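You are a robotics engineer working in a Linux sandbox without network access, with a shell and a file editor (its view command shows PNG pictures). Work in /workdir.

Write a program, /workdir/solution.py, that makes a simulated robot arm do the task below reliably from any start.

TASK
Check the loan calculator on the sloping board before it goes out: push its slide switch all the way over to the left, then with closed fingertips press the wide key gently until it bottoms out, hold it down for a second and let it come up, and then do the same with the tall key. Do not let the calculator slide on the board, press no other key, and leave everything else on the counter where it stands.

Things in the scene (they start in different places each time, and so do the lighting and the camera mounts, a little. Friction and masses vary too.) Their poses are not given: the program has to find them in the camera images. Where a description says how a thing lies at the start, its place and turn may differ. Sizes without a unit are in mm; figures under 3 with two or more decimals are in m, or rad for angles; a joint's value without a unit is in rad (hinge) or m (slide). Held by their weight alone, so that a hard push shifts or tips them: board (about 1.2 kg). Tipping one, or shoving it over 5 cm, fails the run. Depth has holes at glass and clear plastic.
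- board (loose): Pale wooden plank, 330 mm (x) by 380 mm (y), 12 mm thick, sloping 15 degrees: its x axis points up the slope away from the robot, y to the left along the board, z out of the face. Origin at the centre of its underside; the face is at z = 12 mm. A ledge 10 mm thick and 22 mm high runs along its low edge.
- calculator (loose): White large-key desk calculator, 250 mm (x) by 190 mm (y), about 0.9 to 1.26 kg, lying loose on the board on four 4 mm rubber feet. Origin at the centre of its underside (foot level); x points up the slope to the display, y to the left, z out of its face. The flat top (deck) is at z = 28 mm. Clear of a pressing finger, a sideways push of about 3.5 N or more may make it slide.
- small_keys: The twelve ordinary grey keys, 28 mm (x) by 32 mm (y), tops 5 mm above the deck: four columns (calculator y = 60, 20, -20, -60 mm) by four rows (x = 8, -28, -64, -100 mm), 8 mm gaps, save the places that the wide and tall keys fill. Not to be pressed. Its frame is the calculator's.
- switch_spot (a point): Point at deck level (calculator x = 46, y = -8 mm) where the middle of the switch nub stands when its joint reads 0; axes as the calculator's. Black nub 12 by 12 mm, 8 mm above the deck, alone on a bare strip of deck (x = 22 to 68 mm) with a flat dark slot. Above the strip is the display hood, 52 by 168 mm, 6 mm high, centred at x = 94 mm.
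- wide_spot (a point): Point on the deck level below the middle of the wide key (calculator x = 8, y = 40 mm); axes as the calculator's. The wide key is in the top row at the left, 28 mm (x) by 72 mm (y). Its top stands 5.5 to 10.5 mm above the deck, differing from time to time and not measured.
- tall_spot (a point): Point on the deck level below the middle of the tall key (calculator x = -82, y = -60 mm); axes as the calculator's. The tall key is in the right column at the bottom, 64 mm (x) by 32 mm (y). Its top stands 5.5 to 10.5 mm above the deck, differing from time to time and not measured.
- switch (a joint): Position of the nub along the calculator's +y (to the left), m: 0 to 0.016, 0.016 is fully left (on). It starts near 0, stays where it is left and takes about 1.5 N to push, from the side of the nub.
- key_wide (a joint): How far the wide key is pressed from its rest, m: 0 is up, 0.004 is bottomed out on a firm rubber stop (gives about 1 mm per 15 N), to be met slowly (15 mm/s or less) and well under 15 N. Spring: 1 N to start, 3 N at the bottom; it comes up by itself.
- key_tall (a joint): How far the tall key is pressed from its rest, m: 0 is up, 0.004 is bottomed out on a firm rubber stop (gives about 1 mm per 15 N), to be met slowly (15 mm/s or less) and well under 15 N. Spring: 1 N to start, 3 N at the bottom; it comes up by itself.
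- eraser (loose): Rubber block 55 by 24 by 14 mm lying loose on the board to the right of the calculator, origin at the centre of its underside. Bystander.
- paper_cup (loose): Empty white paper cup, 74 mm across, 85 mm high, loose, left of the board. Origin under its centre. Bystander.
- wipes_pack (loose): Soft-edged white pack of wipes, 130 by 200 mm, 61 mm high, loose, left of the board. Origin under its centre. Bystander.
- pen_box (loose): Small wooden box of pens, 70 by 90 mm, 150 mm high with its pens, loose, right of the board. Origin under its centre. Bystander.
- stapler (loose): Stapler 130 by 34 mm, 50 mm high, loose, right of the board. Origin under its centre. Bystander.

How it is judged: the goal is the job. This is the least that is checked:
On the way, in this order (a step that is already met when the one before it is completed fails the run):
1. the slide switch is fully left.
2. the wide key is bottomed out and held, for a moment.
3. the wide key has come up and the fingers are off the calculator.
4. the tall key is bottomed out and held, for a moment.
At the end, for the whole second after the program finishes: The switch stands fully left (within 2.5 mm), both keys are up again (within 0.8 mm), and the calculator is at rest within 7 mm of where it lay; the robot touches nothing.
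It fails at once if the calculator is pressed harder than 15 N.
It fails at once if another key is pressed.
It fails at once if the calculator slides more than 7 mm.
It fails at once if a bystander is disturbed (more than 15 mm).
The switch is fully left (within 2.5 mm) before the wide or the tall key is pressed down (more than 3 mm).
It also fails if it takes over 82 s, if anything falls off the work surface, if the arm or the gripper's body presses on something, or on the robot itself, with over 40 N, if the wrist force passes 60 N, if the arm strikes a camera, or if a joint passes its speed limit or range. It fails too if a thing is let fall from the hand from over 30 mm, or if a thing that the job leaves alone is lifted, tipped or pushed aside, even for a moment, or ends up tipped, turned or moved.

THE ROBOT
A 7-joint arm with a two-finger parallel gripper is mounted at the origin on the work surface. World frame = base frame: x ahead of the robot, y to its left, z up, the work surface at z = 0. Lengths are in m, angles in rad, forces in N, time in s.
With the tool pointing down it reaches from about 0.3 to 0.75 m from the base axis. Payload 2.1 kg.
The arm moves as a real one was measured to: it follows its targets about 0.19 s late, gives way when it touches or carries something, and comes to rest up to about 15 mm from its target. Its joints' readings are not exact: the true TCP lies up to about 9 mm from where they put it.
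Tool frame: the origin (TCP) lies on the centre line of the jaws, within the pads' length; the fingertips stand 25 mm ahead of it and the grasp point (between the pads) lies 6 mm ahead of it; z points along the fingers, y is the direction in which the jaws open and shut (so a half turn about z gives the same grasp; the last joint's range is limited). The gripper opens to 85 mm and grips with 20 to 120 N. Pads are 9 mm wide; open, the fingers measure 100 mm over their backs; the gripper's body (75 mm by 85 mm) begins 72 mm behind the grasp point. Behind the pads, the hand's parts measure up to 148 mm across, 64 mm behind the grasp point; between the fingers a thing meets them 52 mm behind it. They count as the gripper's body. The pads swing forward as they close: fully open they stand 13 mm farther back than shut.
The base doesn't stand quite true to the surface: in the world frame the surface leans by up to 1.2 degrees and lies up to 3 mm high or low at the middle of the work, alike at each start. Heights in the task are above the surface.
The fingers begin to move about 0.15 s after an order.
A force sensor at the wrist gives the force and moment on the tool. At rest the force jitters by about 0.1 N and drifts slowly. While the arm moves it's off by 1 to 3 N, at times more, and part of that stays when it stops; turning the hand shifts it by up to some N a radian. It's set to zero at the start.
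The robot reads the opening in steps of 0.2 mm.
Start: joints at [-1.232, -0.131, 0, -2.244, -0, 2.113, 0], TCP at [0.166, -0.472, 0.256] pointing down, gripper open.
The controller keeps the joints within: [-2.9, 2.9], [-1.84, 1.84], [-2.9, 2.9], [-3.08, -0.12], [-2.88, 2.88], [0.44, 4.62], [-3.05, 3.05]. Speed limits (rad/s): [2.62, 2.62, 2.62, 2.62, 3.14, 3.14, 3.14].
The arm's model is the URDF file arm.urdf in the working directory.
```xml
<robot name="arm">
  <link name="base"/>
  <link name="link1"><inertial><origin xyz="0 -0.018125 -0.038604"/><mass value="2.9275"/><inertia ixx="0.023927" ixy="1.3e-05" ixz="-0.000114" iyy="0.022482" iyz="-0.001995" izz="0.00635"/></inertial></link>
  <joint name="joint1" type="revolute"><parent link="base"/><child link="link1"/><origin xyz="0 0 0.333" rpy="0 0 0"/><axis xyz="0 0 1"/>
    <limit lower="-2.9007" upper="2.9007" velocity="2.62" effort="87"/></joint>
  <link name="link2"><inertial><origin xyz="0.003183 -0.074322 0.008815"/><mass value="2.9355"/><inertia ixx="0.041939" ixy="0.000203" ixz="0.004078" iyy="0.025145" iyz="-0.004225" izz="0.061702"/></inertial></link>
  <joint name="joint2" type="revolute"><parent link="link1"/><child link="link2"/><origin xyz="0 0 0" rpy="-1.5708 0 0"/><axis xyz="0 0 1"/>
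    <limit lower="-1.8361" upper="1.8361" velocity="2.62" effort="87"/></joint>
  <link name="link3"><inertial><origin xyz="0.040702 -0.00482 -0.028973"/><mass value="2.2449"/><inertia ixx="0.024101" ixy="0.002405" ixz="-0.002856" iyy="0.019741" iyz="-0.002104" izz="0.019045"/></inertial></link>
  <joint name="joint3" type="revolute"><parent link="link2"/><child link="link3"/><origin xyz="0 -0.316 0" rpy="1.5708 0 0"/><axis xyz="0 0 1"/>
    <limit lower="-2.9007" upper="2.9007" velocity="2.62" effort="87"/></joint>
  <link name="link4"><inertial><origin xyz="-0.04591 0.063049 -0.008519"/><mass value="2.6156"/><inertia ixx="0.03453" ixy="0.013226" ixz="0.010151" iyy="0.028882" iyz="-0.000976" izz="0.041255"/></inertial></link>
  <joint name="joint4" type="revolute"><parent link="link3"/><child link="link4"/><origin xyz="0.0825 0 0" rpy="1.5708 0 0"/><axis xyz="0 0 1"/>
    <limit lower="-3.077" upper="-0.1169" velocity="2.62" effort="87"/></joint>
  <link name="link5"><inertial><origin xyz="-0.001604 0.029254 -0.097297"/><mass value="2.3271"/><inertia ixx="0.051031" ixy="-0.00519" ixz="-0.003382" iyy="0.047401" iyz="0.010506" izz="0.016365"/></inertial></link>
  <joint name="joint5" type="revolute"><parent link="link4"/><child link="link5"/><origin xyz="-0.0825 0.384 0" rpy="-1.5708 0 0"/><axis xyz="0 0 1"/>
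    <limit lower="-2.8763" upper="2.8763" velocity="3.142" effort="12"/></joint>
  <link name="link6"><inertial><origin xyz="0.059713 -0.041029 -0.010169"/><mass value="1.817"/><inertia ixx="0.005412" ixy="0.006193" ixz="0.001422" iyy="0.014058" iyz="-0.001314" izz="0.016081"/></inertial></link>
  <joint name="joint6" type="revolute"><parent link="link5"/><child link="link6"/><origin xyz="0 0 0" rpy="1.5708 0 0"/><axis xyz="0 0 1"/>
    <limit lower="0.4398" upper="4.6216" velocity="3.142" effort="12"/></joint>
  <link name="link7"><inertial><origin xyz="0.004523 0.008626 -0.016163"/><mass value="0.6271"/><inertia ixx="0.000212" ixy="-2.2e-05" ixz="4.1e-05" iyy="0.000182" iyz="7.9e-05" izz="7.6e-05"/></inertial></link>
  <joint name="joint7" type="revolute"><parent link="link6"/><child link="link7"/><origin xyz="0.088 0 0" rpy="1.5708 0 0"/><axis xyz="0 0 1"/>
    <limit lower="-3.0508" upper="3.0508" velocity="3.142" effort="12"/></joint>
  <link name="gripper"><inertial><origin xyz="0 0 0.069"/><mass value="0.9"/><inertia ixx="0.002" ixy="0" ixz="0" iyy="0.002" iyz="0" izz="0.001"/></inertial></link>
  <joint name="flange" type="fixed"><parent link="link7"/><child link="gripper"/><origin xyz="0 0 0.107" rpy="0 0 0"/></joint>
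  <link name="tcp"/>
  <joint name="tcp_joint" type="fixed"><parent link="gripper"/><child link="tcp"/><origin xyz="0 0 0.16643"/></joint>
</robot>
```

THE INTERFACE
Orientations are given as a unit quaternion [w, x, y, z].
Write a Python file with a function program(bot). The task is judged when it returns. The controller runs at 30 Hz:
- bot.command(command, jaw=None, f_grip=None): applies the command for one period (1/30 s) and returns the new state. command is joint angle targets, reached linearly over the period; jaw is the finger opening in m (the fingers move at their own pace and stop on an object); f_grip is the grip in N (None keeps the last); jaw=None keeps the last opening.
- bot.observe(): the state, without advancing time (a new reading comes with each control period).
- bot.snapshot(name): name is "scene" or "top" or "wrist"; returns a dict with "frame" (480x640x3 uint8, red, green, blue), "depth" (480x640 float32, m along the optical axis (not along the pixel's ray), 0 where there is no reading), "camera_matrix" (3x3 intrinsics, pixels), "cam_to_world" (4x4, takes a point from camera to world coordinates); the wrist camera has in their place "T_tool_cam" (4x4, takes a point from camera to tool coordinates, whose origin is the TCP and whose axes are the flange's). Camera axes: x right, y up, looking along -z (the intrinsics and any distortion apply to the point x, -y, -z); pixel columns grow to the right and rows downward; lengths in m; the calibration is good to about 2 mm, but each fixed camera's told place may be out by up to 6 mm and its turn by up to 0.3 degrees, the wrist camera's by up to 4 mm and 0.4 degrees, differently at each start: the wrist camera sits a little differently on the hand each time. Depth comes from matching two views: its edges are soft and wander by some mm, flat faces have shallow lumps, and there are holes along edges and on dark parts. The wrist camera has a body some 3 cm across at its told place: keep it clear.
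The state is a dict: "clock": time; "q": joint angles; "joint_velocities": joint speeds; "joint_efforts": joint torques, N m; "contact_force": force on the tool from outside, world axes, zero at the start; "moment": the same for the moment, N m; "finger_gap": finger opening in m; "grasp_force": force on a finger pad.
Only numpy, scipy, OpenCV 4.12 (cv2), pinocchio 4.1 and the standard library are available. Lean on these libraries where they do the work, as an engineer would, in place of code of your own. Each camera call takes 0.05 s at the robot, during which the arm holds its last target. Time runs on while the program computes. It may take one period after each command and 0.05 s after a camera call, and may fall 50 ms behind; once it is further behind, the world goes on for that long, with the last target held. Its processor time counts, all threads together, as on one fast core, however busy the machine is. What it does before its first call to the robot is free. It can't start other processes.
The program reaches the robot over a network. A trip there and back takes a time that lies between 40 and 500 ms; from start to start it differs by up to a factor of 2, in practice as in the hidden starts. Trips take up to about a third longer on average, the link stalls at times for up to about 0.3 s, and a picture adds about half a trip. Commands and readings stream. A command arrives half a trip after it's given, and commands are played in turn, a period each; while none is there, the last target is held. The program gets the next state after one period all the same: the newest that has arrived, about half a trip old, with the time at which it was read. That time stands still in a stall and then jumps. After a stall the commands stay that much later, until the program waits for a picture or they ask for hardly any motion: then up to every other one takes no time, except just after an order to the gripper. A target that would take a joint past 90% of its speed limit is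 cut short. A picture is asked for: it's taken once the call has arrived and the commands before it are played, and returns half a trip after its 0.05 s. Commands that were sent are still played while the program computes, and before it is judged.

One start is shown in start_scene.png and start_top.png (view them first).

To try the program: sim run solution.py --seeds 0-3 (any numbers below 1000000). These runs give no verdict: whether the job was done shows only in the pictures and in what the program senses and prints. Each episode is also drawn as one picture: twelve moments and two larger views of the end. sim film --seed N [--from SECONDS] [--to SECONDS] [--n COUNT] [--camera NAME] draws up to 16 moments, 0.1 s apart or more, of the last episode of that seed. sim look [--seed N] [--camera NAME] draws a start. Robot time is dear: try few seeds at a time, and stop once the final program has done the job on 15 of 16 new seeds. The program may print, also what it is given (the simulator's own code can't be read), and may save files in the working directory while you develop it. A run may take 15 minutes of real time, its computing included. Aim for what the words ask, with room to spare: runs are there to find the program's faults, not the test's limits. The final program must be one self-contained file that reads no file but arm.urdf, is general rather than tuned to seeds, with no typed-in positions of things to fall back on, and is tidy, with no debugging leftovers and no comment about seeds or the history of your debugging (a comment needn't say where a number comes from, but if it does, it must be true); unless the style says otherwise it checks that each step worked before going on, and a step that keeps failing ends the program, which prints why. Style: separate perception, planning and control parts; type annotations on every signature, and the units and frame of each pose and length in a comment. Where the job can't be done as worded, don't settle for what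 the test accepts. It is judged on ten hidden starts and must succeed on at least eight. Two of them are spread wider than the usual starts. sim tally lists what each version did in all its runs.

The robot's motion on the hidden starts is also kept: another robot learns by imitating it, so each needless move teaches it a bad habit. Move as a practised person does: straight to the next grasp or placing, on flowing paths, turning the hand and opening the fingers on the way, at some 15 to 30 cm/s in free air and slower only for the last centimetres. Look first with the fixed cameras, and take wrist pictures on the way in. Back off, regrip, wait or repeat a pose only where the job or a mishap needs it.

View /workdir/start_scene.png

View /workdir/start_top.png

```bash
cd /workdir; ls -la; sim --help; sim run --help; sim look --help; sim film --help; nproc; python -V
```

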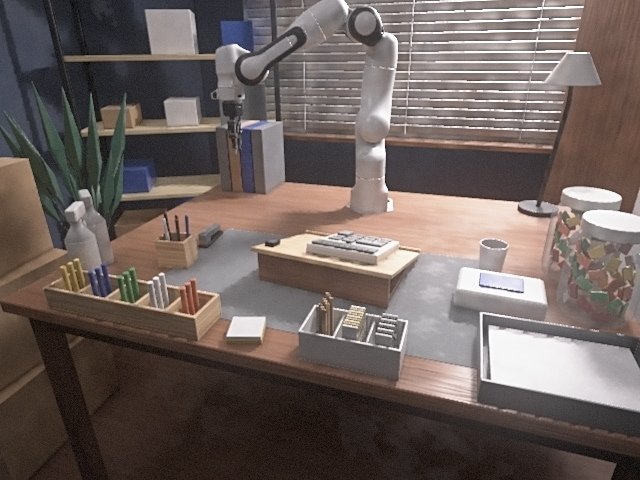

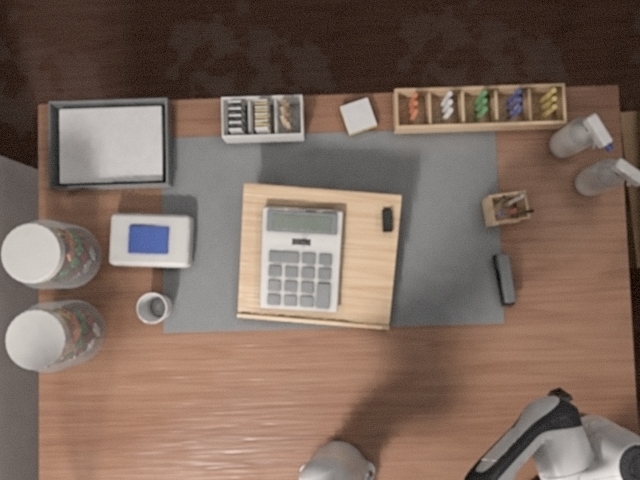

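```text
total 888
drwxr-xr-x  3 agent agent   4096 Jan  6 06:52 .
drwxr-xr-x 23 root  root    4096 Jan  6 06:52 ..
-rw-r--r--  1 agent agent   3549 Jan  1  1970 arm.urdf
drwxr-xr-x  2 agent agent   4096 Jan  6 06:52 pics
-rw-r--r--  1 agent agent 461767 Jan  1  1970 start_scene.png
-rw-r--r--  1 agent agent 429583 Jan  1  1970 start_top.png
usage: sim [-h] {run,look,film,tally} ...

positional arguments:
  {run,look,film,tally}

options:
  -h, --help            show this help message and exit
usage: sim run [-h] [--seeds SEEDS] [--film] program

positional arguments:
  program

options:
  -h, --help     show this help message and exit
  --seeds SEEDS
  --film
usage: sim look [-h] [--seed SEED] [--camera CAMERA]

options:
  -h, --help       show this help message and exit
  --seed SEED
  --camera CAMERA
usage: sim film [-h] [--seed SEED] [--from START] [--to STOP] [--n N]
                [--camera CAMERA]

options:
  -h, --help       show this help message and exit
  --seed SEED
  --from START
  --to STOP
  --n N
  --camera CAMERA
4
Python 3.13.15
```

```bash
cd /workdir; mkdir -p dev; cat > dev/grab.py <<'E'
import numpy as np, pickle, time
def program(bot):
    s=bot.observe(); print(s)
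    d={n:bot.snapshot(n) for n in ("top","scene","wrist")}
    print(bot.observe()['clock'])
    for n in d:
        print(n,{k:(v if np.size(v)<20 else np.shape(v)) for k,v in d[n].items()})
    pickle.dump(d,open(f"dev/grab_{time.time():.3f}.pkl","wb"))
E
sim run dev/grab.py --seeds 0-2; ls dev pics; sim look --seed 1 --camera top; sim look --seed 1 --camera wrist
```

```text
seed 0: ran (2.53 s)
  peaks (forces smoothed over 0.04 s; joint_speed as a share of its limit): {'wrist_N': 0.05, 'joint_speed': 0.0}
  printed:
    {'clock': 0.0, 'q': array([-1.23200706e+00, -1.32291770e-01,  9.13321895e-04, -2.24301943e+00,
           -1.79541706e-07,  2.11276577e+00,  1.31447383e-05]), 'joint_velocities': array([-0.00100469,  0.00092266, -0.00051526,  0.00073971,  0.00036369,
            0.00104942, -0.00106482]), 'joint_efforts': array([-3.46619819e-03, -2.59879770e+01, -1.52174621e-01,  2.29590020e+01,
            6.91399920e-01,  2.31595294e+00, -5.51558660e-02]), 'contact_force': array([0., 0., 0.]), 'moment': array([-0.00345112, -0.00223231, -0.00519104]), 'grasp_force': 0.0, 'finger_gap': 0.08532300000000001}
    1.1083
    top {'frame': (480, 640, 3), 'depth': (480, 640), 'camera_matrix': array([[645.21420316,   0.        , 325.61583117],
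           [  0.        , 645.21420316, 240.77849825],
           [  0.        ,   0.        ,   1.        ]]), 'cam_to_world': array([[-0.00736088,  0.99768972, -0.06753548,  0.45907888],
           [-0.99996665, -0.0075829 , -0.00303166, -0.02175459],
           [-0.00353677,  0.06751091,  0.99771227,  1.62637174],
           [ 0.        ,  0.        ,  0.        ,  1.        ]])}
    scene {'frame': (480, 640, 3), 'depth': (480, 640), 'camera_matrix': array([[428.79285129,   0.        , 319.18339146],
           [  0.        , 428.79285129, 235.95218666],
           [  0.        ,   0.        ,   1.        ]]), 'cam_to_world': array([[-0.30242149, -0.40715975,  0.86183651,  1.57893657],
           [ 0.95306812, -0.14266404,  0.26703583,  0.31715005],
           [ 0.01422684,  0.90214628,  0.43119565,  0.59651382],
           [ 0.        ,  0.        ,  0.        ,  1.        ]])}
    wrist {'frame': (480, 640, 3), 'depth': (480, 640), 'camera_matrix': array([[460.06819383,   0.        , 319.79799533],
           [  0.        , 460.06819383, 245.02230828],
           [  0.        ,   0.        ,   1.        ]]), 'T_tool_cam': array([[-9.43382518e-04, -9.70833563e-01, -2.39752587e-01,
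            -6.79035186e-02],
           [-9.99999205e-01,  1.11635516e-03, -5.85659135e-04,
             1.42266094e-02],
           [ 8.36226583e-04,  2.39751844e-01, -9.70833845e-01,
            -1.47890301e-01],
           [ 0.00000000e+00,  0.00000000e+00,  0.00000000e+00,
             1.00000000e+00]])}
seed 1: ran (2.17 s)
  peaks (forces smoothed over 0.04 s; joint_speed as a share of its limit): {'wrist_N': 0.05, 'joint_speed': 0.0}
  printed:
    {'clock': 0.0, 'q': array([-1.23199873e+00, -1.32284139e-01,  9.01709346e-04, -2.24302772e+00,
            2.17269444e-06,  2.11278779e+00, -3.31391228e-06]), 'joint_velocities': array([-0.00088023,  0.00123875,  0.00110856,  0.00147601,  0.00047053,
            0.00040337, -0.00082098]), 'joint_efforts': array([-2.78704806e-03, -2.59829234e+01, -1.49745208e-01,  2.29650176e+01,
            6.95901533e-01,  2.31789385e+00, -5.52349906e-02]), 'contact_force': array([0., 0., 0.]), 'moment': array([ 0.00512257, -0.0117202 ,  0.00346754]), 'grasp_force': 0.0, 'finger_gap': 0.08532300000000001}
    0.7917
    top {'frame': (480, 640, 3), 'depth': (480, 640), 'camera_matrix': array([[645.21420316,   0.        , 325.61583117],
           [  0.        , 645.21420316, 240.77849825],
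           [  0.        ,   0.        ,   1.        ]]), 'cam_to_world': array([[-0.02017644,  0.99701036, -0.07458715,  0.44170147],
           [-0.9997638 , -0.02072234, -0.00655217, -0.01128136],
           [-0.0080782 ,  0.07443734,  0.99719297,  1.64758671],
           [ 0.        ,  0.        ,  0.        ,  1.        ]])}
    scene {'frame': (480, 640, 3), 'depth': (480, 640), 'camera_matrix': array([[428.79285129,   0.        , 319.18339146],
           [  0.        , 428.79285129, 235.95218666],
           [  0.        ,   0.        ,   1.        ]]), 'cam_to_world': array([[-0.27688458, -0.39279728,  0.87695224,  1.58149614],
           [ 0.96079174, -0.12707094,  0.24643907,  0.29591687],
           [ 0.01463455,  0.91080364,  0.41258037,  0.55802277],
           [ 0.        ,  0.        ,  0.        ,  1.        ]])}
    wrist {'frame': (480, 640, 3), 'depth': (480, 640), 'camera_matrix': array([[460.06819383,   0.        , 319.79799533],
           [  0.        , 460.06819383, 245.02230828],
           [  0.        ,   0.        ,   1.        ]]), 'T_tool_cam': array([[-9.43382518e-04, -9.70833563e-01, -2.39752587e-01,
            -6.79029067e-02],
           [-9.99999205e-01,  1.11635516e-03, -5.85659135e-04,
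             1.42207371e-02],
           [ 8.36226583e-04,  2.39751844e-01, -9.70833845e-01,
            -1.47891626e-01],
           [ 0.00000000e+00,  0.00000000e+00,  0.00000000e+00,
             1.00000000e+00]])}
seed 2: ran (2.18 s)
  peaks (forces smoothed over 0.04 s; joint_speed as a share of its limit): {'wrist_N': 0.05, 'joint_speed': 0.0}
  printed:
    {'clock': 0.0, 'q': array([-1.23198752e+00, -1.32283854e-01,  9.07064847e-04, -2.24302021e+00,
           -6.88673146e-06,  2.11279447e+00,  2.23544285e-06]), 'joint_velocities': array([ 3.76990901e-04,  1.57833285e-03,  6.99676788e-04,  1.19222964e-04,
            3.65459273e-04, -3.09043618e-05, -1.08407761e-03]), 'joint_efforts': array([-3.55736566e-03, -2.59875620e+01, -1.57298097e-01,  2.29589468e+01,
            6.92784386e-01,  2.31629591e+00, -6.06220491e-02]), 'contact_force': array([0., 0., 0.]), 'moment': array([ 0.0012901 ,  0.00673054, -0.0036657 ]), 'grasp_force': 0.0, 'finger_gap': 0.08532300000000001}
    0.7917
    top {'frame': (480, 640, 3), 'depth': (480, 640), 'camera_matrix': array([[645.21420316,   0.        , 325.61583117],
           [  0.        , 645.21420316, 240.77849825],
           [  0.        ,   0.        ,   1.        ]]), 'cam_to_world': array([[ 0.0147118 ,  0.99726623, -0.07241297,  0.4531632 ],
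           [-0.9997858 ,  0.01572597,  0.01345523,  0.00564898],
           [ 0.01455721,  0.0721995 ,  0.99728397,  1.65290608],
           [ 0.        ,  0.        ,  0.        ,  1.        ]])}
    scene {'frame': (480, 640, 3), 'depth': (480, 640), 'camera_matrix': array([[428.79285129,   0.        , 319.18339146],
           [  0.        , 428.79285129, 235.95218666],
           [  0.        ,   0.        ,   1.        ]]), 'cam_to_world': array([[-0.3057786 , -0.40784018,  0.86032891,  1.59815804],
           [ 0.95197898, -0.11640222,  0.28317228,  0.32337404],
           [-0.01534484,  0.90560307,  0.42384859,  0.58219494],
           [ 0.        ,  0.        ,  0.        ,  1.        ]])}
    wrist {'frame': (480, 640, 3), 'depth': (480, 640), 'camera_matrix': array([[460.06819383,   0.        , 319.79799533],
           [  0.        , 460.06819383, 245.02230828],
           [  0.        ,   0.        ,   1.        ]]), 'T_tool_cam': array([[-9.43382518e-04, -9.70833563e-01, -2.39752587e-01,
            -6.79041702e-02],
           [-9.99999205e-01,  1.11635516e-03, -5.85659135e-04,
             1.42152500e-02],
           [ 8.36226583e-04,  2.39751844e-01, -9.70833845e-01,
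            -1.47892532e-01],
           [ 0.00000000e+00,  0.00000000e+00,  0.00000000e+00,
             1.00000000e+00]])}
3 run
dev:
grab.py
grab_1799218403.010.pkl
grab_1799218403.070.pkl
grab_1799218403.170.pkl

pics:
picture: /workdir/pics/look_1.png
picture: /workdir/pics/look_2.png
```

```bash
cd /workdir; cat > dev/v.py <<'E'
import pickle,glob,numpy as np,cv2
rows=[]
for f in sorted(glob.glob('dev/grab_*.pkl')):
    d=pickle.load(open(f,'rb'))['top']
    K=d['camera_matrix'];T=d['cam_to_world'];z=d['depth']
    v,u=np.mgrid[:480,:640]
    P=np.stack([(u-K[0,2])/K[0,0]*z,-(v-K[1,2])/K[1,1]*z,-z],-1)@T[:3,:3].T+T[:3,3]
    h=np.clip(P[...,2]/0.2,0,1)*255; h[z==0]=0
    c=cv2.applyColorMap(h.astype(np.uint8),cv2.COLORMAP_TURBO)
    sl=np.s_[140:360,190:460]
    rows.append(np.vstack([cv2.resize(d['frame'][...,::-1][sl],None,fx=2,fy=2,interpolation=cv2.INTER_CUBIC),cv2.resize(c[sl],None,fx=2,fy=2)]))
cv2.imwrite('dev/a.png',np.hstack(rows))
E
python dev/v.py
```

View /workdir/dev/a.png

View /workdir/pics/look_2.png

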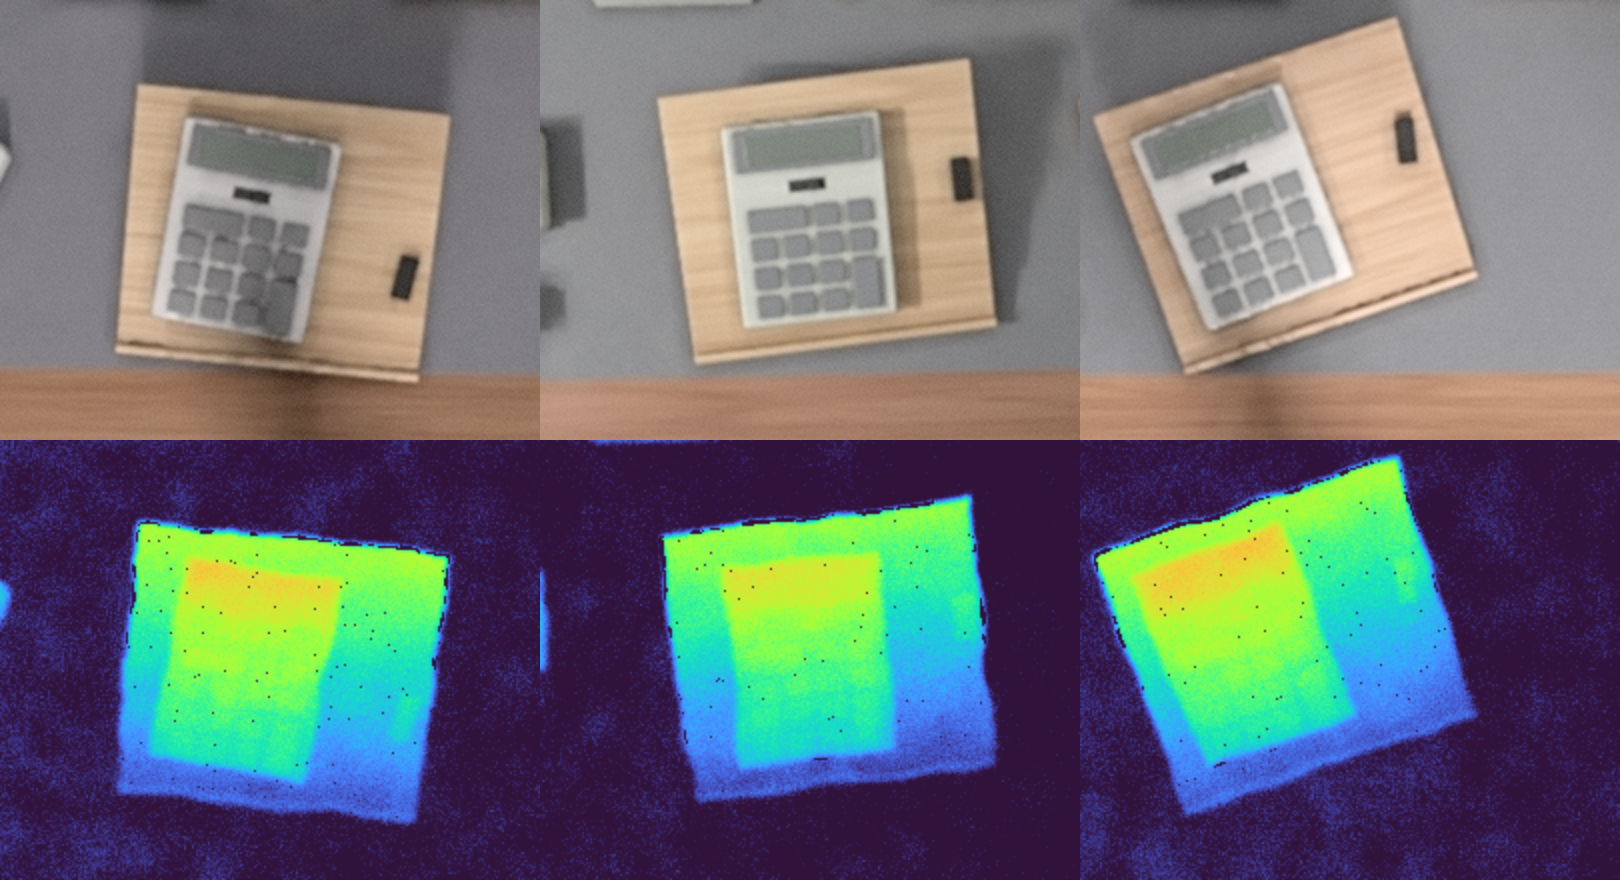

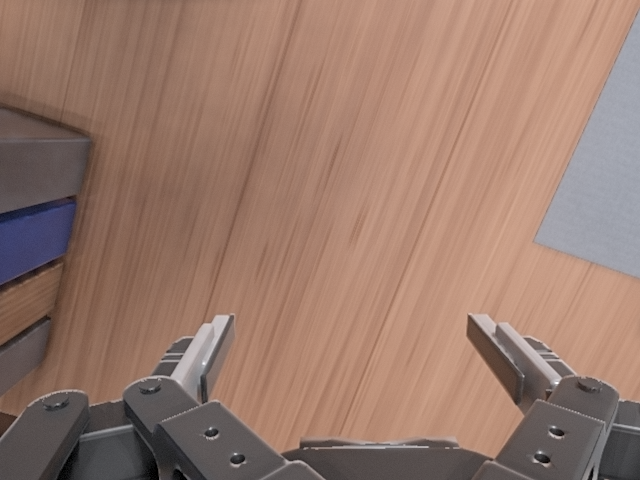

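```bash
cd /workdir; cat > dev/common.py <<'E'
import numpy as np, cv2, pickle, time, pinocchio as pin
from scipy.spatial.transform import Rotation as Rot
M=pin.buildModelFromUrdf('arm.urdf'); D=M.createData(); F=M.getFrameId('tcp')
def fk(q):
    pin.framesForwardKinematics(M,D,np.asarray(q,float)); T=D.oMf[F].homogeneous.copy(); T[:3,3]+=0.025*T[:3,2]; return T
def jac(q):
    J=pin.computeFrameJacobian(M,D,q,F,pin.LOCAL_WORLD_ALIGNED).copy(); T=fk(q)
    J[:3]-=pin.skew(0.025*T[:3,2])@J[3:]; return J
def ik(T,q):
    q=q.copy()
    for i in range(30):
        C=fk(q); e=np.r_[T[:3,3]-C[:3,3],pin.log3(T[:3,:3]@C[:3,:3].T)]
        if np.linalg.norm(e)<1e-6: break
        J=jac(q); J[:,2]=0
        d=np.linalg.lstsq(J,e,rcond=1e-4)[0]; q+=d*min(1,0.3/np.abs(d).max())
    return q
def cloud(d,T):
    K=d['camera_matrix'];z=d['depth'];v,u=np.mgrid[:480,:640]
    return np.stack([(u-K[0,2])/K[0,0]*z,-(v-K[1,2])/K[1,1]*z,-z],-1)@T[:3,:3].T+T[:3,3]
def coarse(d):
    P=cloud(d,d['cam_to_world'])
    m=((P[...,2]>0.025)&(P[...,2]<0.2)&(d['depth']>0)).astype(np.uint8)
    m=cv2.morphologyEx(cv2.morphologyEx(m,cv2.MORPH_CLOSE,np.ones((3,3))),cv2.MORPH_OPEN,np.ones((7,7)))
    n,l,st,c=cv2.connectedComponentsWithStats(m)
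    k=1+np.argmax(st[1:,4]); m=(l==k)&(d['depth']>0); X=P[m]
    rng=np.random.default_rng(0);best=0;S=X[::8]
    for i in range(200):
        a,b,c=S[rng.choice(len(S),3)];n=np.cross(b-a,c-a);n/=np.linalg.norm(n)+1e-12
        inl=np.abs((S-a)@n)<0.004
        if inl.sum()>best: best=inl.sum();I=inl
    for i in range(3):
        c=S[I].mean(0);n=np.linalg.svd(S[I]-c,full_matrices=False)[2][2];n*=np.sign(n[2]);I=np.abs((S-c)@n)<0.006
    h=(P-c)@n
    mm=cv2.morphologyEx(cv2.morphologyEx((m&(h>0.016)).astype(np.uint8),cv2.MORPH_CLOSE,np.ones((3,3))),cv2.MORPH_OPEN,np.ones((7,7)))
    _,l,st,_=cv2.connectedComponentsWithStats(mm);Y=P[(l==1+np.argmax(st[1:,4]))&m]
    x=np.array([0,0,1])-n[2]*n;x/=np.linalg.norm(x);y=np.cross(n,x)
    U=np.c_[(Y-c)@x,(Y-c)@y];mu=U.mean(0);w,V=np.linalg.eigh(np.cov(U.T));a=V[:,1]*np.sign(V[0,1])
    T=np.eye(4);T[:3,0]=a[0]*x+a[1]*y;T[:3,2]=n;T[:3,1]=np.cross(n,T[:3,0]);T[:3,3]=c+mu[0]*x+mu[1]*y+0.028*n
    return T
class Log:
    def __init__(s,bot): s.b=bot;s.rows=[];s.snaps=[]
    def command(s,q,jaw=None,f_grip=None):
        r=s.b.command(q,jaw,f_grip); s.rows.append((np.array(q),r)); return r
    def observe(s): return s.b.observe()
    def snapshot(s,n):
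        a=s.b.observe();d=s.b.snapshot(n);s.snaps.append((n,len(s.rows),a,d,s.b.observe()));return d
E
cat dev/common.py > dev/p1.py; cat >> dev/p1.py <<'E'
def program(bot):
    bot=Log(bot); q=bot.observe()['q'].copy()
    C=coarse(bot.snapshot('top')); print(C.round(3))
    def pose(p):
        T=C@np.diag([1,-1,-1,1.]);T[:3,3]=C[:3,:3]@p+C[:3,3];return T
    def hold(t):
        for i in range(int(t*30)): bot.command(q)
    q1=ik(pose([0.046,-0.03,0.10]),np.array([0,0,0,-2.2,0,2.3,0.])); print(q1)
    q0=q.copy();N=95
    for i in range(1,N+1):
        s=i/N;s=s**3*(10-15*s+6*s*s);q=q0+s*(q1-q0);bot.command(q,jaw=0.)
    hold(1); bot.snapshot('wrist')
    p=np.array([0.046,-0.03,0.10])
    for g,t in [([0.046,-0.03,0.05],1),([0.046,-0.03,0.03],1),([0.046,-0.0,0.03],3),([0.008,0.04,0.05],1),([0.008,0.04,0.03],3),([-0.082,-0.06,0.05],1.2),([-0.082,-0.06,0.03],3)]:
        g=np.array(g);N=int(t*30)
        for i in range(1,N+1):
            s=i/N
            if t<2:s=s**3*(10-15*s+6*s*s)
            q=ik(pose(p+s*(g-p)),q);bot.command(q)
        p=g;hold(1);bot.snapshot('wrist')
    pickle.dump((C,bot.rows,bot.snaps),open(f"dev/p1_{time.time():.3f}.pkl","wb"))
E
python -c "
import sys;sys.path.insert(0,'dev')
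from common import *
import glob
for f in sorted(glob.glob('dev/grab_*')): print(coarse(pickle.load(open(f,'rb'))['top']).round(3))
" && sim run dev/p1.py --seeds 1-2; python -c "import matplotlib; print('mpl')"
```

```text
[[ 0.948  0.197 -0.252  0.534]
 [-0.199  0.98   0.015  0.016]
 [ 0.25   0.036  0.968  0.091]
 [ 0.     0.     0.     1.   ]]
[[ 0.965 -0.045 -0.257  0.538]
 [ 0.037  0.999 -0.038  0.003]
 [ 0.258  0.027  0.966  0.083]
 [ 0.     0.     0.     1.   ]]
[[ 0.886 -0.397 -0.239  0.562]
 [ 0.387  0.918 -0.088  0.113]
 [ 0.254 -0.015  0.967  0.092]
 [ 0.     0.     0.     1.   ]]
seed 1: ran (28.42 s, 0.07 s of it while the program computed)
  peaks (forces smoothed over 0.04 s; joint_speed as a share of its limit): {'wrist_N': 0.97, 'joint_speed': 0.26}
  printed:
    [[ 0.965 -0.045 -0.257  0.538]
     [ 0.037  0.999 -0.038  0.003]
     [ 0.258  0.027  0.966  0.083]
     [ 0.     0.     0.     1.   ]]
    [-6.79389624e-02 -7.56692399e-02 -6.94431491e-17 -2.38440192e+00
      1.01345660e-01  2.56310778e+00 -1.87583359e-01]
seed 2: ran (28.5 s, 0.09 s of it while the program computed)
  peaks (forces smoothed over 0.04 s; joint_speed as a share of its limit): {'wrist_N': 0.87, 'joint_speed': 0.27}
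  printed:
    [[ 0.948  0.197 -0.252  0.534]
     [-0.199  0.98   0.015  0.016]
     [ 0.25   0.036  0.968  0.091]
     [ 0.     0.     0.     1.   ]]
    [-3.64926345e-02 -1.22148609e-01  3.38813179e-20 -2.41563984e+00
     -9.73681144e-03  2.54877490e+00  1.73513297e-01]
seed 1 drawn, picture: /workdir/pics/film_5_1.png
seed 2 drawn, picture: /workdir/pics/film_5_2.png
2 run
Traceback (most recent call last):
  File "<string>", line 1, in <module>
    import matplotlib; print('mpl')
    ^^^^^^^^^^^^^^^^^
ModuleNotFoundError: No module named 'matplotlib'
```

```bash
cd /workdir; cat > dev/plot.py <<'E'
import numpy as np, cv2
COL=[(0,0,220),(0,150,0),(220,0,0),(0,150,200),(200,0,200),(150,150,0),(0,0,0)]
def panel(series,title,w=1500,h=230,xl=None):
    im=np.full((h,w,3),255,np.uint8)
    xs=np.concatenate([s[0] for s in series]);x0,x1=xl or (xs.min(),xs.max())
    ys=np.concatenate([np.asarray(s[1])[(s[0]>=x0)&(s[0]<=x1)] for s in series]);y0,y1=ys.min(),ys.max()+1e-9
    X=lambda x:50+(x-x0)/(x1-x0)*(w-60);Y=lambda y:h-20-(y-y0)/(y1-y0)*(h-35)
    def ticks(a,b,n):
        s=(b-a)/n;p=10**np.floor(np.log10(s));s=p*min([k for k in(1,2,5,10) if k*p>=s]);return np.arange(np.ceil(a/s)*s,b,s)
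    for t in ticks(x0,x1,30): cv2.line(im,(int(X(t)),0),(int(X(t)),h-20),(225,)*3);cv2.putText(im,f"{t:.4g}",(int(X(t))-8,h-5),0,.4,(0,0,0))
    for t in ticks(y0,y1,9): cv2.line(im,(50,int(Y(t))),(w,int(Y(t))),(225,)*3);cv2.putText(im,f"{round(t,6):.4g}",(2,int(Y(t))+4),0,.4,(0,0,0))
    for i,s in enumerate(series): cv2.polylines(im,[np.c_[X(s[0]),Y(np.asarray(s[1]))].astype(np.int32)],False,COL[i%7],1,cv2.LINE_AA)
    cv2.putText(im,title,(60,14),0,.5,(0,0,0));return im
E
cat > dev/a1.py <<'E'
import sys,glob;sys.path.insert(0,'dev')
from common import *;from plot import *
ims=[]
for f in sorted(glob.glob('dev/p1_*.pkl')):
    C,rows,sn=pickle.load(open(f,'rb'));Ci=np.linalg.inv(C)
    t=np.arange(len(rows))/30
    pc=np.array([(Ci@fk(r[0]))[:3,3] for r in rows])*1e3;pm=np.array([(Ci@fk(r[1]['q']))[:3,3] for r in rows])*1e3
    Fo=np.array([C[:3,:3].T@r[1]['contact_force'] for r in rows]);dq=np.array([r[1]['q']-r[0] for r in rows])*1e3
    ims+=[panel([(t,np.clip((pm-pc)[:,i],-20,20)) for i in range(3)],'err'),panel([(t,np.clip(dq[:,i],-20,20)) for i in range(7)],'dq'),panel([(t,Fo[:,i]) for i in range(3)],'F')]
    for n,i,a,d,b in sn: print(n,i,a['clock'],b['clock'],rows[min(i,len(rows)-1)][1]['clock'],b['finger_gap'],((b['q']-rows[i-1][0])*1e3).round(1))
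    print(np.diff([r[1]['clock'] for r in rows])[:60].round(3))
cv2.imwrite('dev/a.png',np.vstack(ims))
w=[s[3]['frame'][...,::-1] for s in sn[1:]]
def dv(z): return cv2.applyColorMap((np.clip((z-0.12)/0.2,0,1)*255).astype(np.uint8),cv2.COLORMAP_TURBO)
cv2.imwrite('dev/b.png',np.vstack([np.hstack([w[0],w[2],w[5]]),np.hstack([dv(sn[1][3]['depth']),dv(sn[3][3]['depth']),w[7]])]))
E
python dev/a1.py
```

View /workdir/dev/a.png

View /workdir/dev/b.png

View /workdir/pics/film_5_1.png

```text
top 0 0.0 0.2083 0.25 0.08532300000000001 [-1.1051e+03 -1.6800e+01  9.0000e-01  5.1830e+02 -2.8480e+02 -7.7650e+02
  4.3600e+02]
wrist 125 4.3833 4.6833 4.7167 0.0 [-18.   -3.1  16.5  15.7 -25.  -28.5  22.6]
wrist 185 6.6833 6.9833 7.0167 0.0 [-18.7  -6.4  16.5   2.9 -26.2 -19.5  23.3]
wrist 245 8.9833 9.275 9.3083 0.0 [-19.  -13.7  16.5  -4.1 -26.7 -19.   23.6]
wrist 365 13.2833 13.575 13.6083 0.0 [-19.   -6.   16.    5.4   6.9 -21.7 -22.7]
wrist 425 15.5833 15.875 15.9083 0.0 [-16.2  16.9  14.7  27.3  23.1 -23.9 -30.3]
wrist 545 19.8667 20.175 20.2083 0.0 [-17.7  -8.5  14.7   9.4  18.  -27.2 -26.5]
wrist 611 22.375 22.675 22.7 0.0 [  1.5  17.7  -4.   25.  -26.2 -21.2  24. ]
wrist 731 26.6667 26.975 26.6667 0.0 [-10.6 -12.8  -0.5   5.9 -29.2 -27.6  21.6]
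[0.033 0.025 0.033 0.033 0.042 0.025 0.042 0.033 0.033 0.033 0.025 0.042
 0.033 0.033 0.033 0.033 0.033 0.033 0.033 0.033 0.033 0.033 0.033 0.033
 0.033 0.033 0.025 0.042 0.025 0.042 0.033 0.033 0.033 0.033 0.033 0.033
 0.033 0.033 0.033 0.033 0.033 0.025 0.042 0.033 0.025 0.033 0.033 0.042
 0.033 0.033 0.033 0.025 0.042 0.033 0.033 0.033 0.025 0.033 0.042 0.033]
top 0 0.0 0.2167 0.3417 0.08532300000000001 [-1.1731e+03  6.8400e+01  9.0000e-01  5.9110e+02 -9.0000e-01 -7.7600e+02
 -1.4290e+02]
wrist 125 4.475 4.775 4.8083 0.0 [-18.8   0.9  16.4  18.1   9.7 -27.9 -19.9]
wrist 185 6.7833 7.075 7.1083 0.0 [-17.9  -5.2  16.1   4.8  11.5 -20.4 -21.2]
wrist 245 9.0833 9.375 9.4167 0.0 [-17.5 -11.5  16.   -0.2  12.4 -20.8 -21.9]
wrist 365 13.3833 13.6833 13.7167 0.0 [-17.3 -16.3  16.   -8.2  22.5 -11.7 -30.5]
wrist 425 15.6833 15.975 16.0083 0.0 [-15.4  20.4  14.4  22.1  22.4   2.5 -29.8]
wrist 545 19.9833 20.2917 20.325 0.0 [-11.7  -8.6  12.5   9.2  23.2 -27.5 -29.9]
wrist 611 22.4833 22.7917 22.8333 0.0 [  2.8  16.8  -1.7  24.8 -26.1 -23.1  25.7]
wrist 731 26.8 27.125 26.8 0.0 [  2.7 -11.3  -1.8   8.7 -26.  -27.8  25.8]
[0.033 0.033 0.033 0.025 0.033 0.033 0.033 0.042 0.033 0.025 0.025 0.042
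 0.042 0.025 0.042 0.033 0.025 0.042 0.025 0.042 0.025 0.033 0.042 0.025
 0.033 0.042 0.025 0.042 0.033 0.025 0.033 0.042 0.025 0.033 0.033 0.042
 0.025 0.042 0.025 0.033 0.042 0.025 0.033 0.042 0.033 0.025 0.042 0.025
 0.042 0.025 0.042 0.033 0.025 0.033 0.033 0.033 0.033 0.042 0.025 0.042]
```

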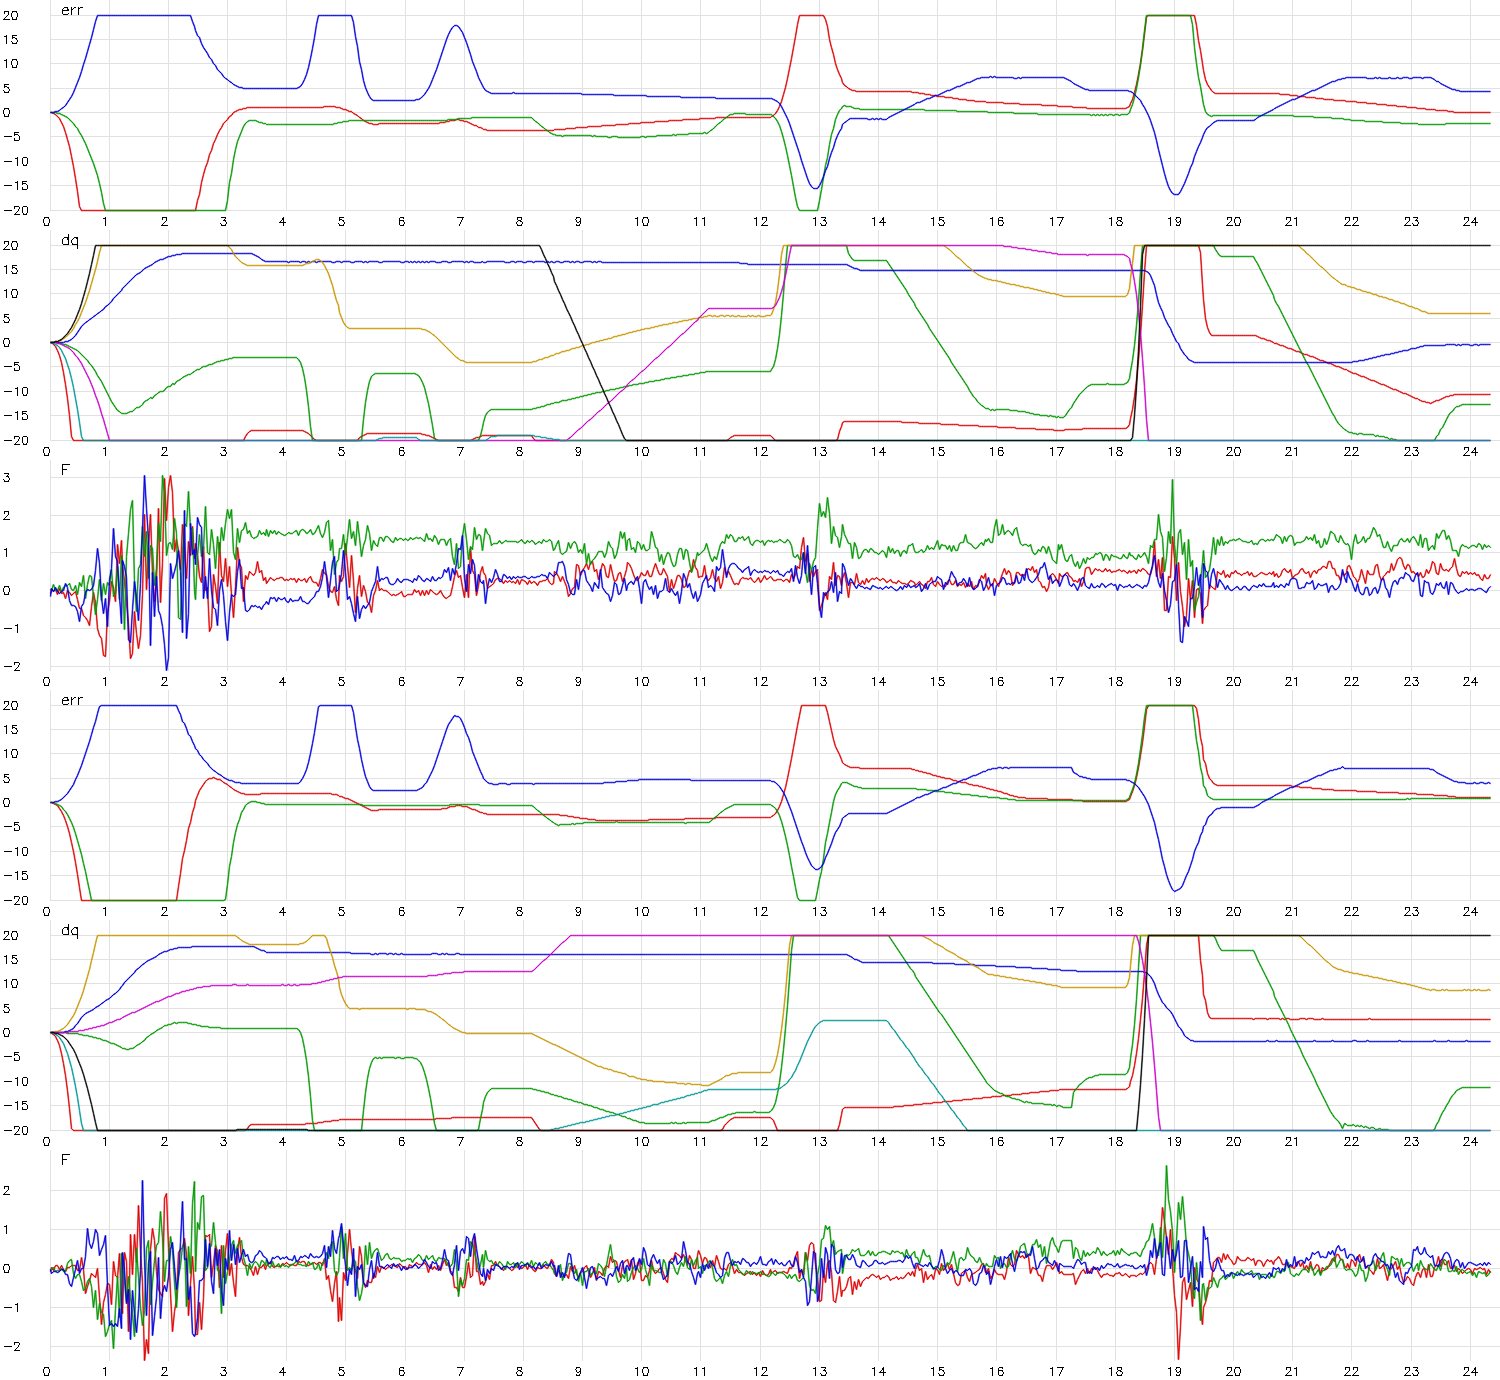

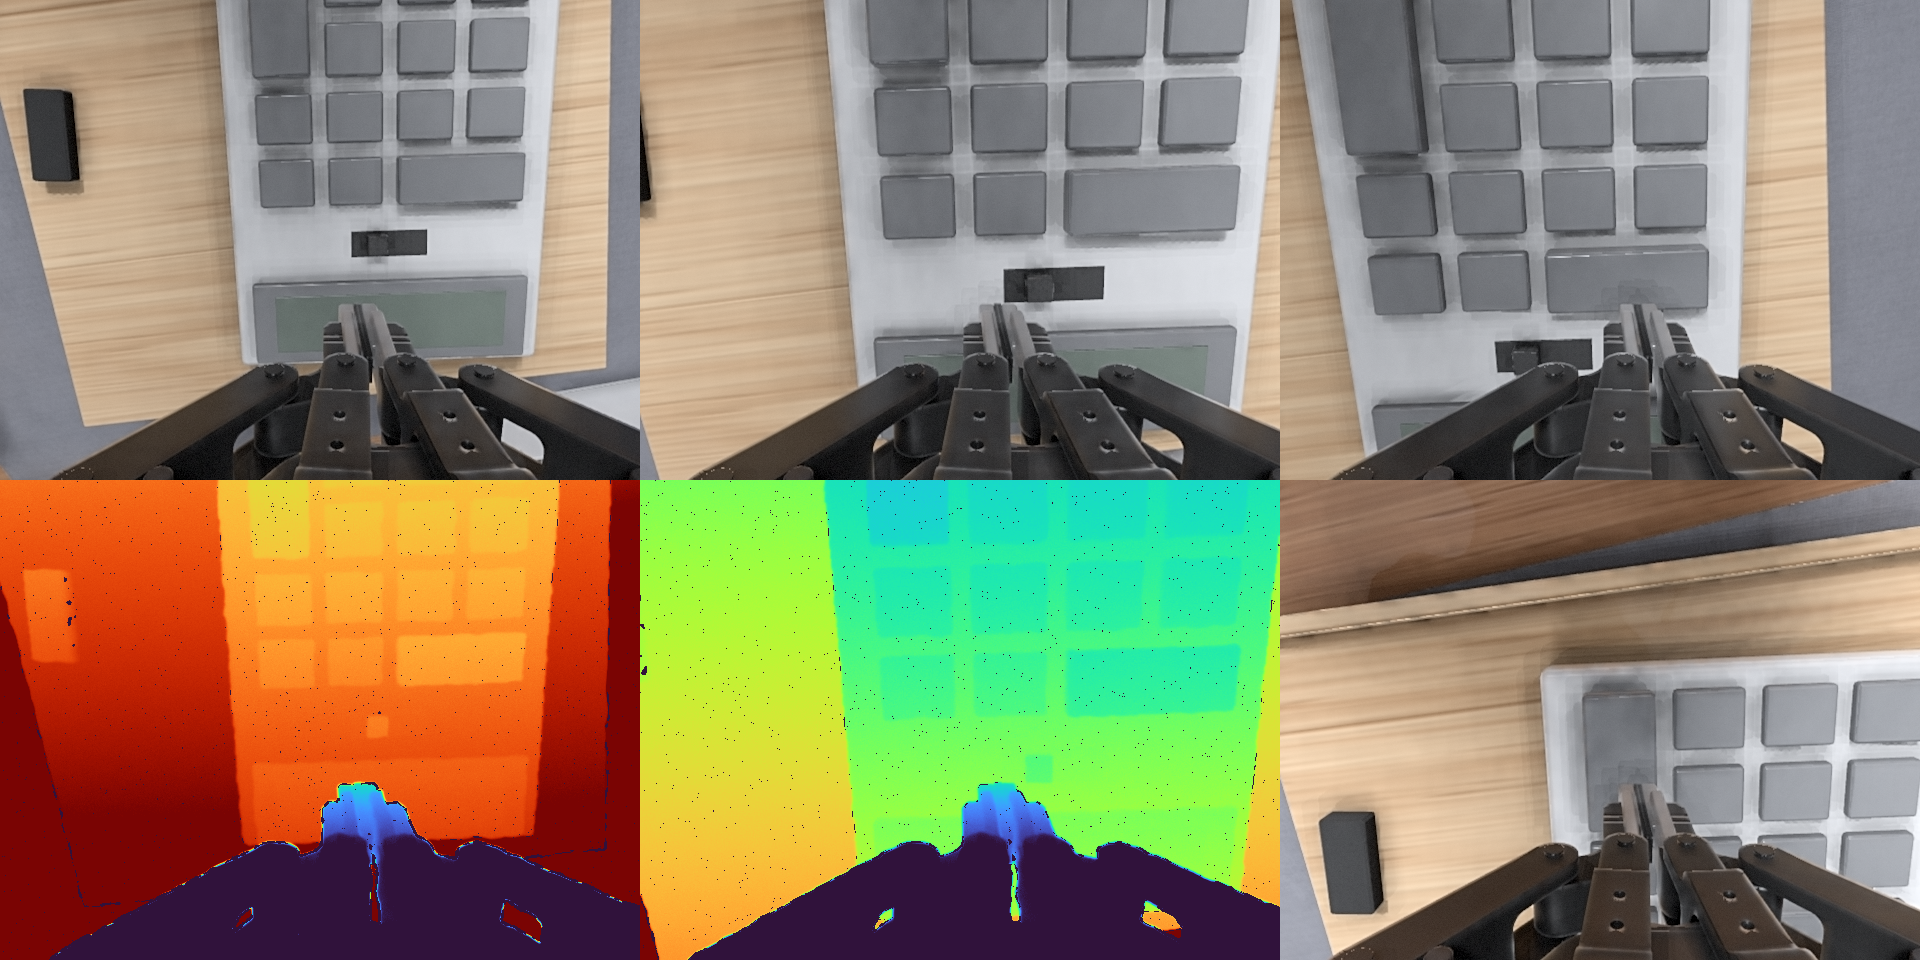

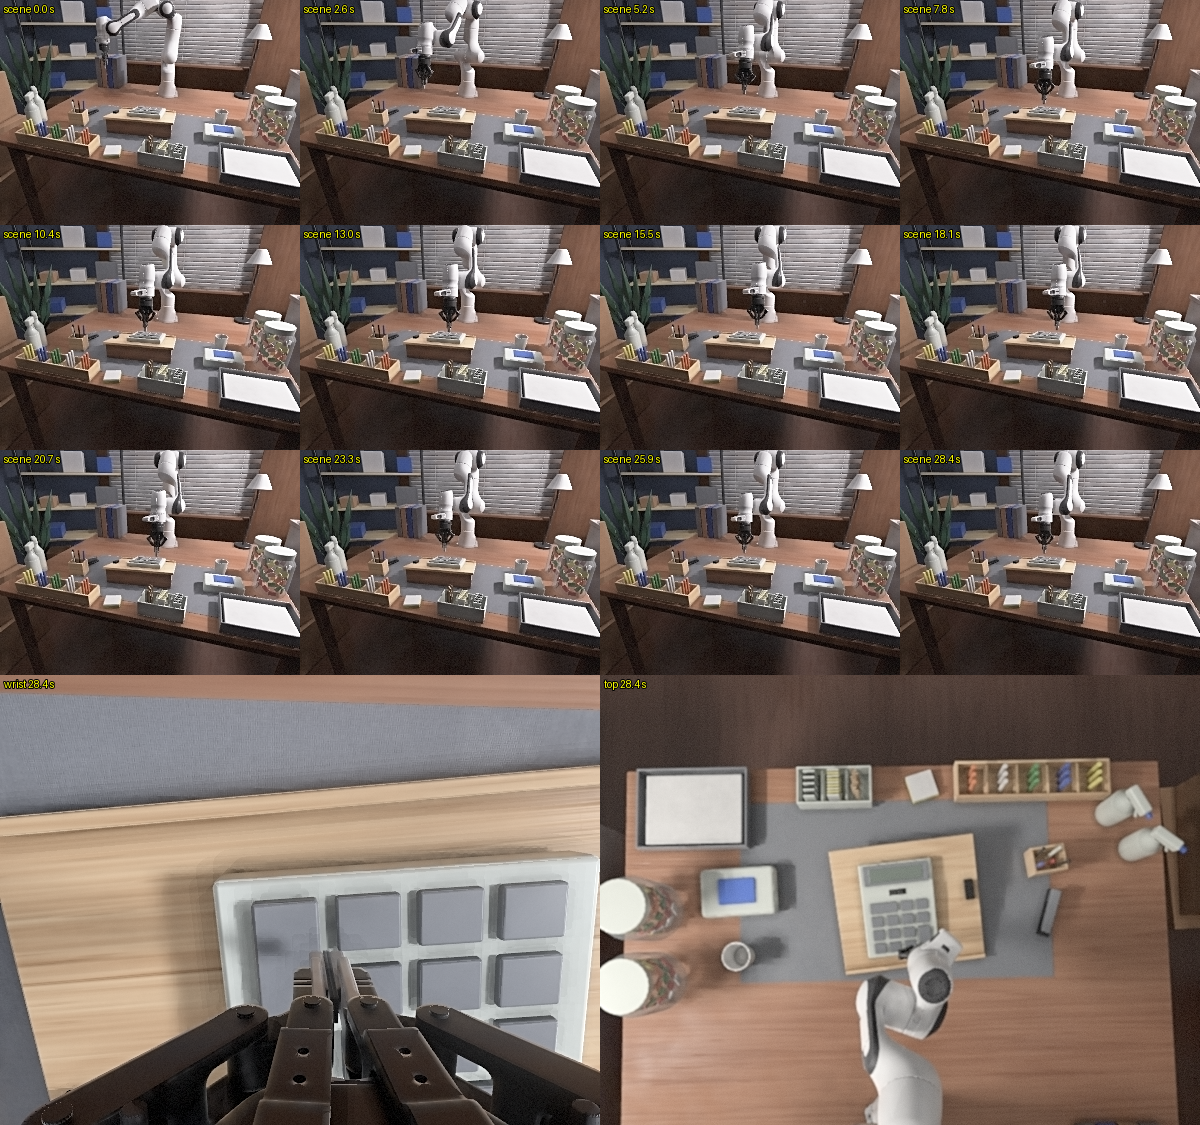

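```bash
cd /workdir; cat > dev/a2.py <<'E'
import sys,glob;sys.path.insert(0,'dev')
from common import *;from plot import *
np.set_printoptions(precision=3,suppress=True,linewidth=150)
ims=[]
for f in sorted(glob.glob('dev/p1_*.pkl'))[:1]:
    C,rows,sn=pickle.load(open(f,'rb'))
    t=np.arange(len(rows))/30
    Q=np.array([r[1]['q'] for r in rows]);U=np.array([r[0] for r in rows]);V=np.array([r[1]['joint_velocities'] for r in rows])
    E=np.array([r[1]['joint_efforts']-pin.computeGeneralizedGravity(M,D,r[1]['q']) for r in rows])
    for j in range(7):
        ims.append(panel([(t,E[:,j]),(t,np.clip(V[:,j]*20,-1,1)),(t,np.clip((U-Q)[:,j]*30,-2,2))],f'j{j+1} effort-g, v, e',h=200))
cv2.imwrite('dev/a.png',np.vstack(ims))
E
python dev/a2.py
```

View /workdir/dev/a.png

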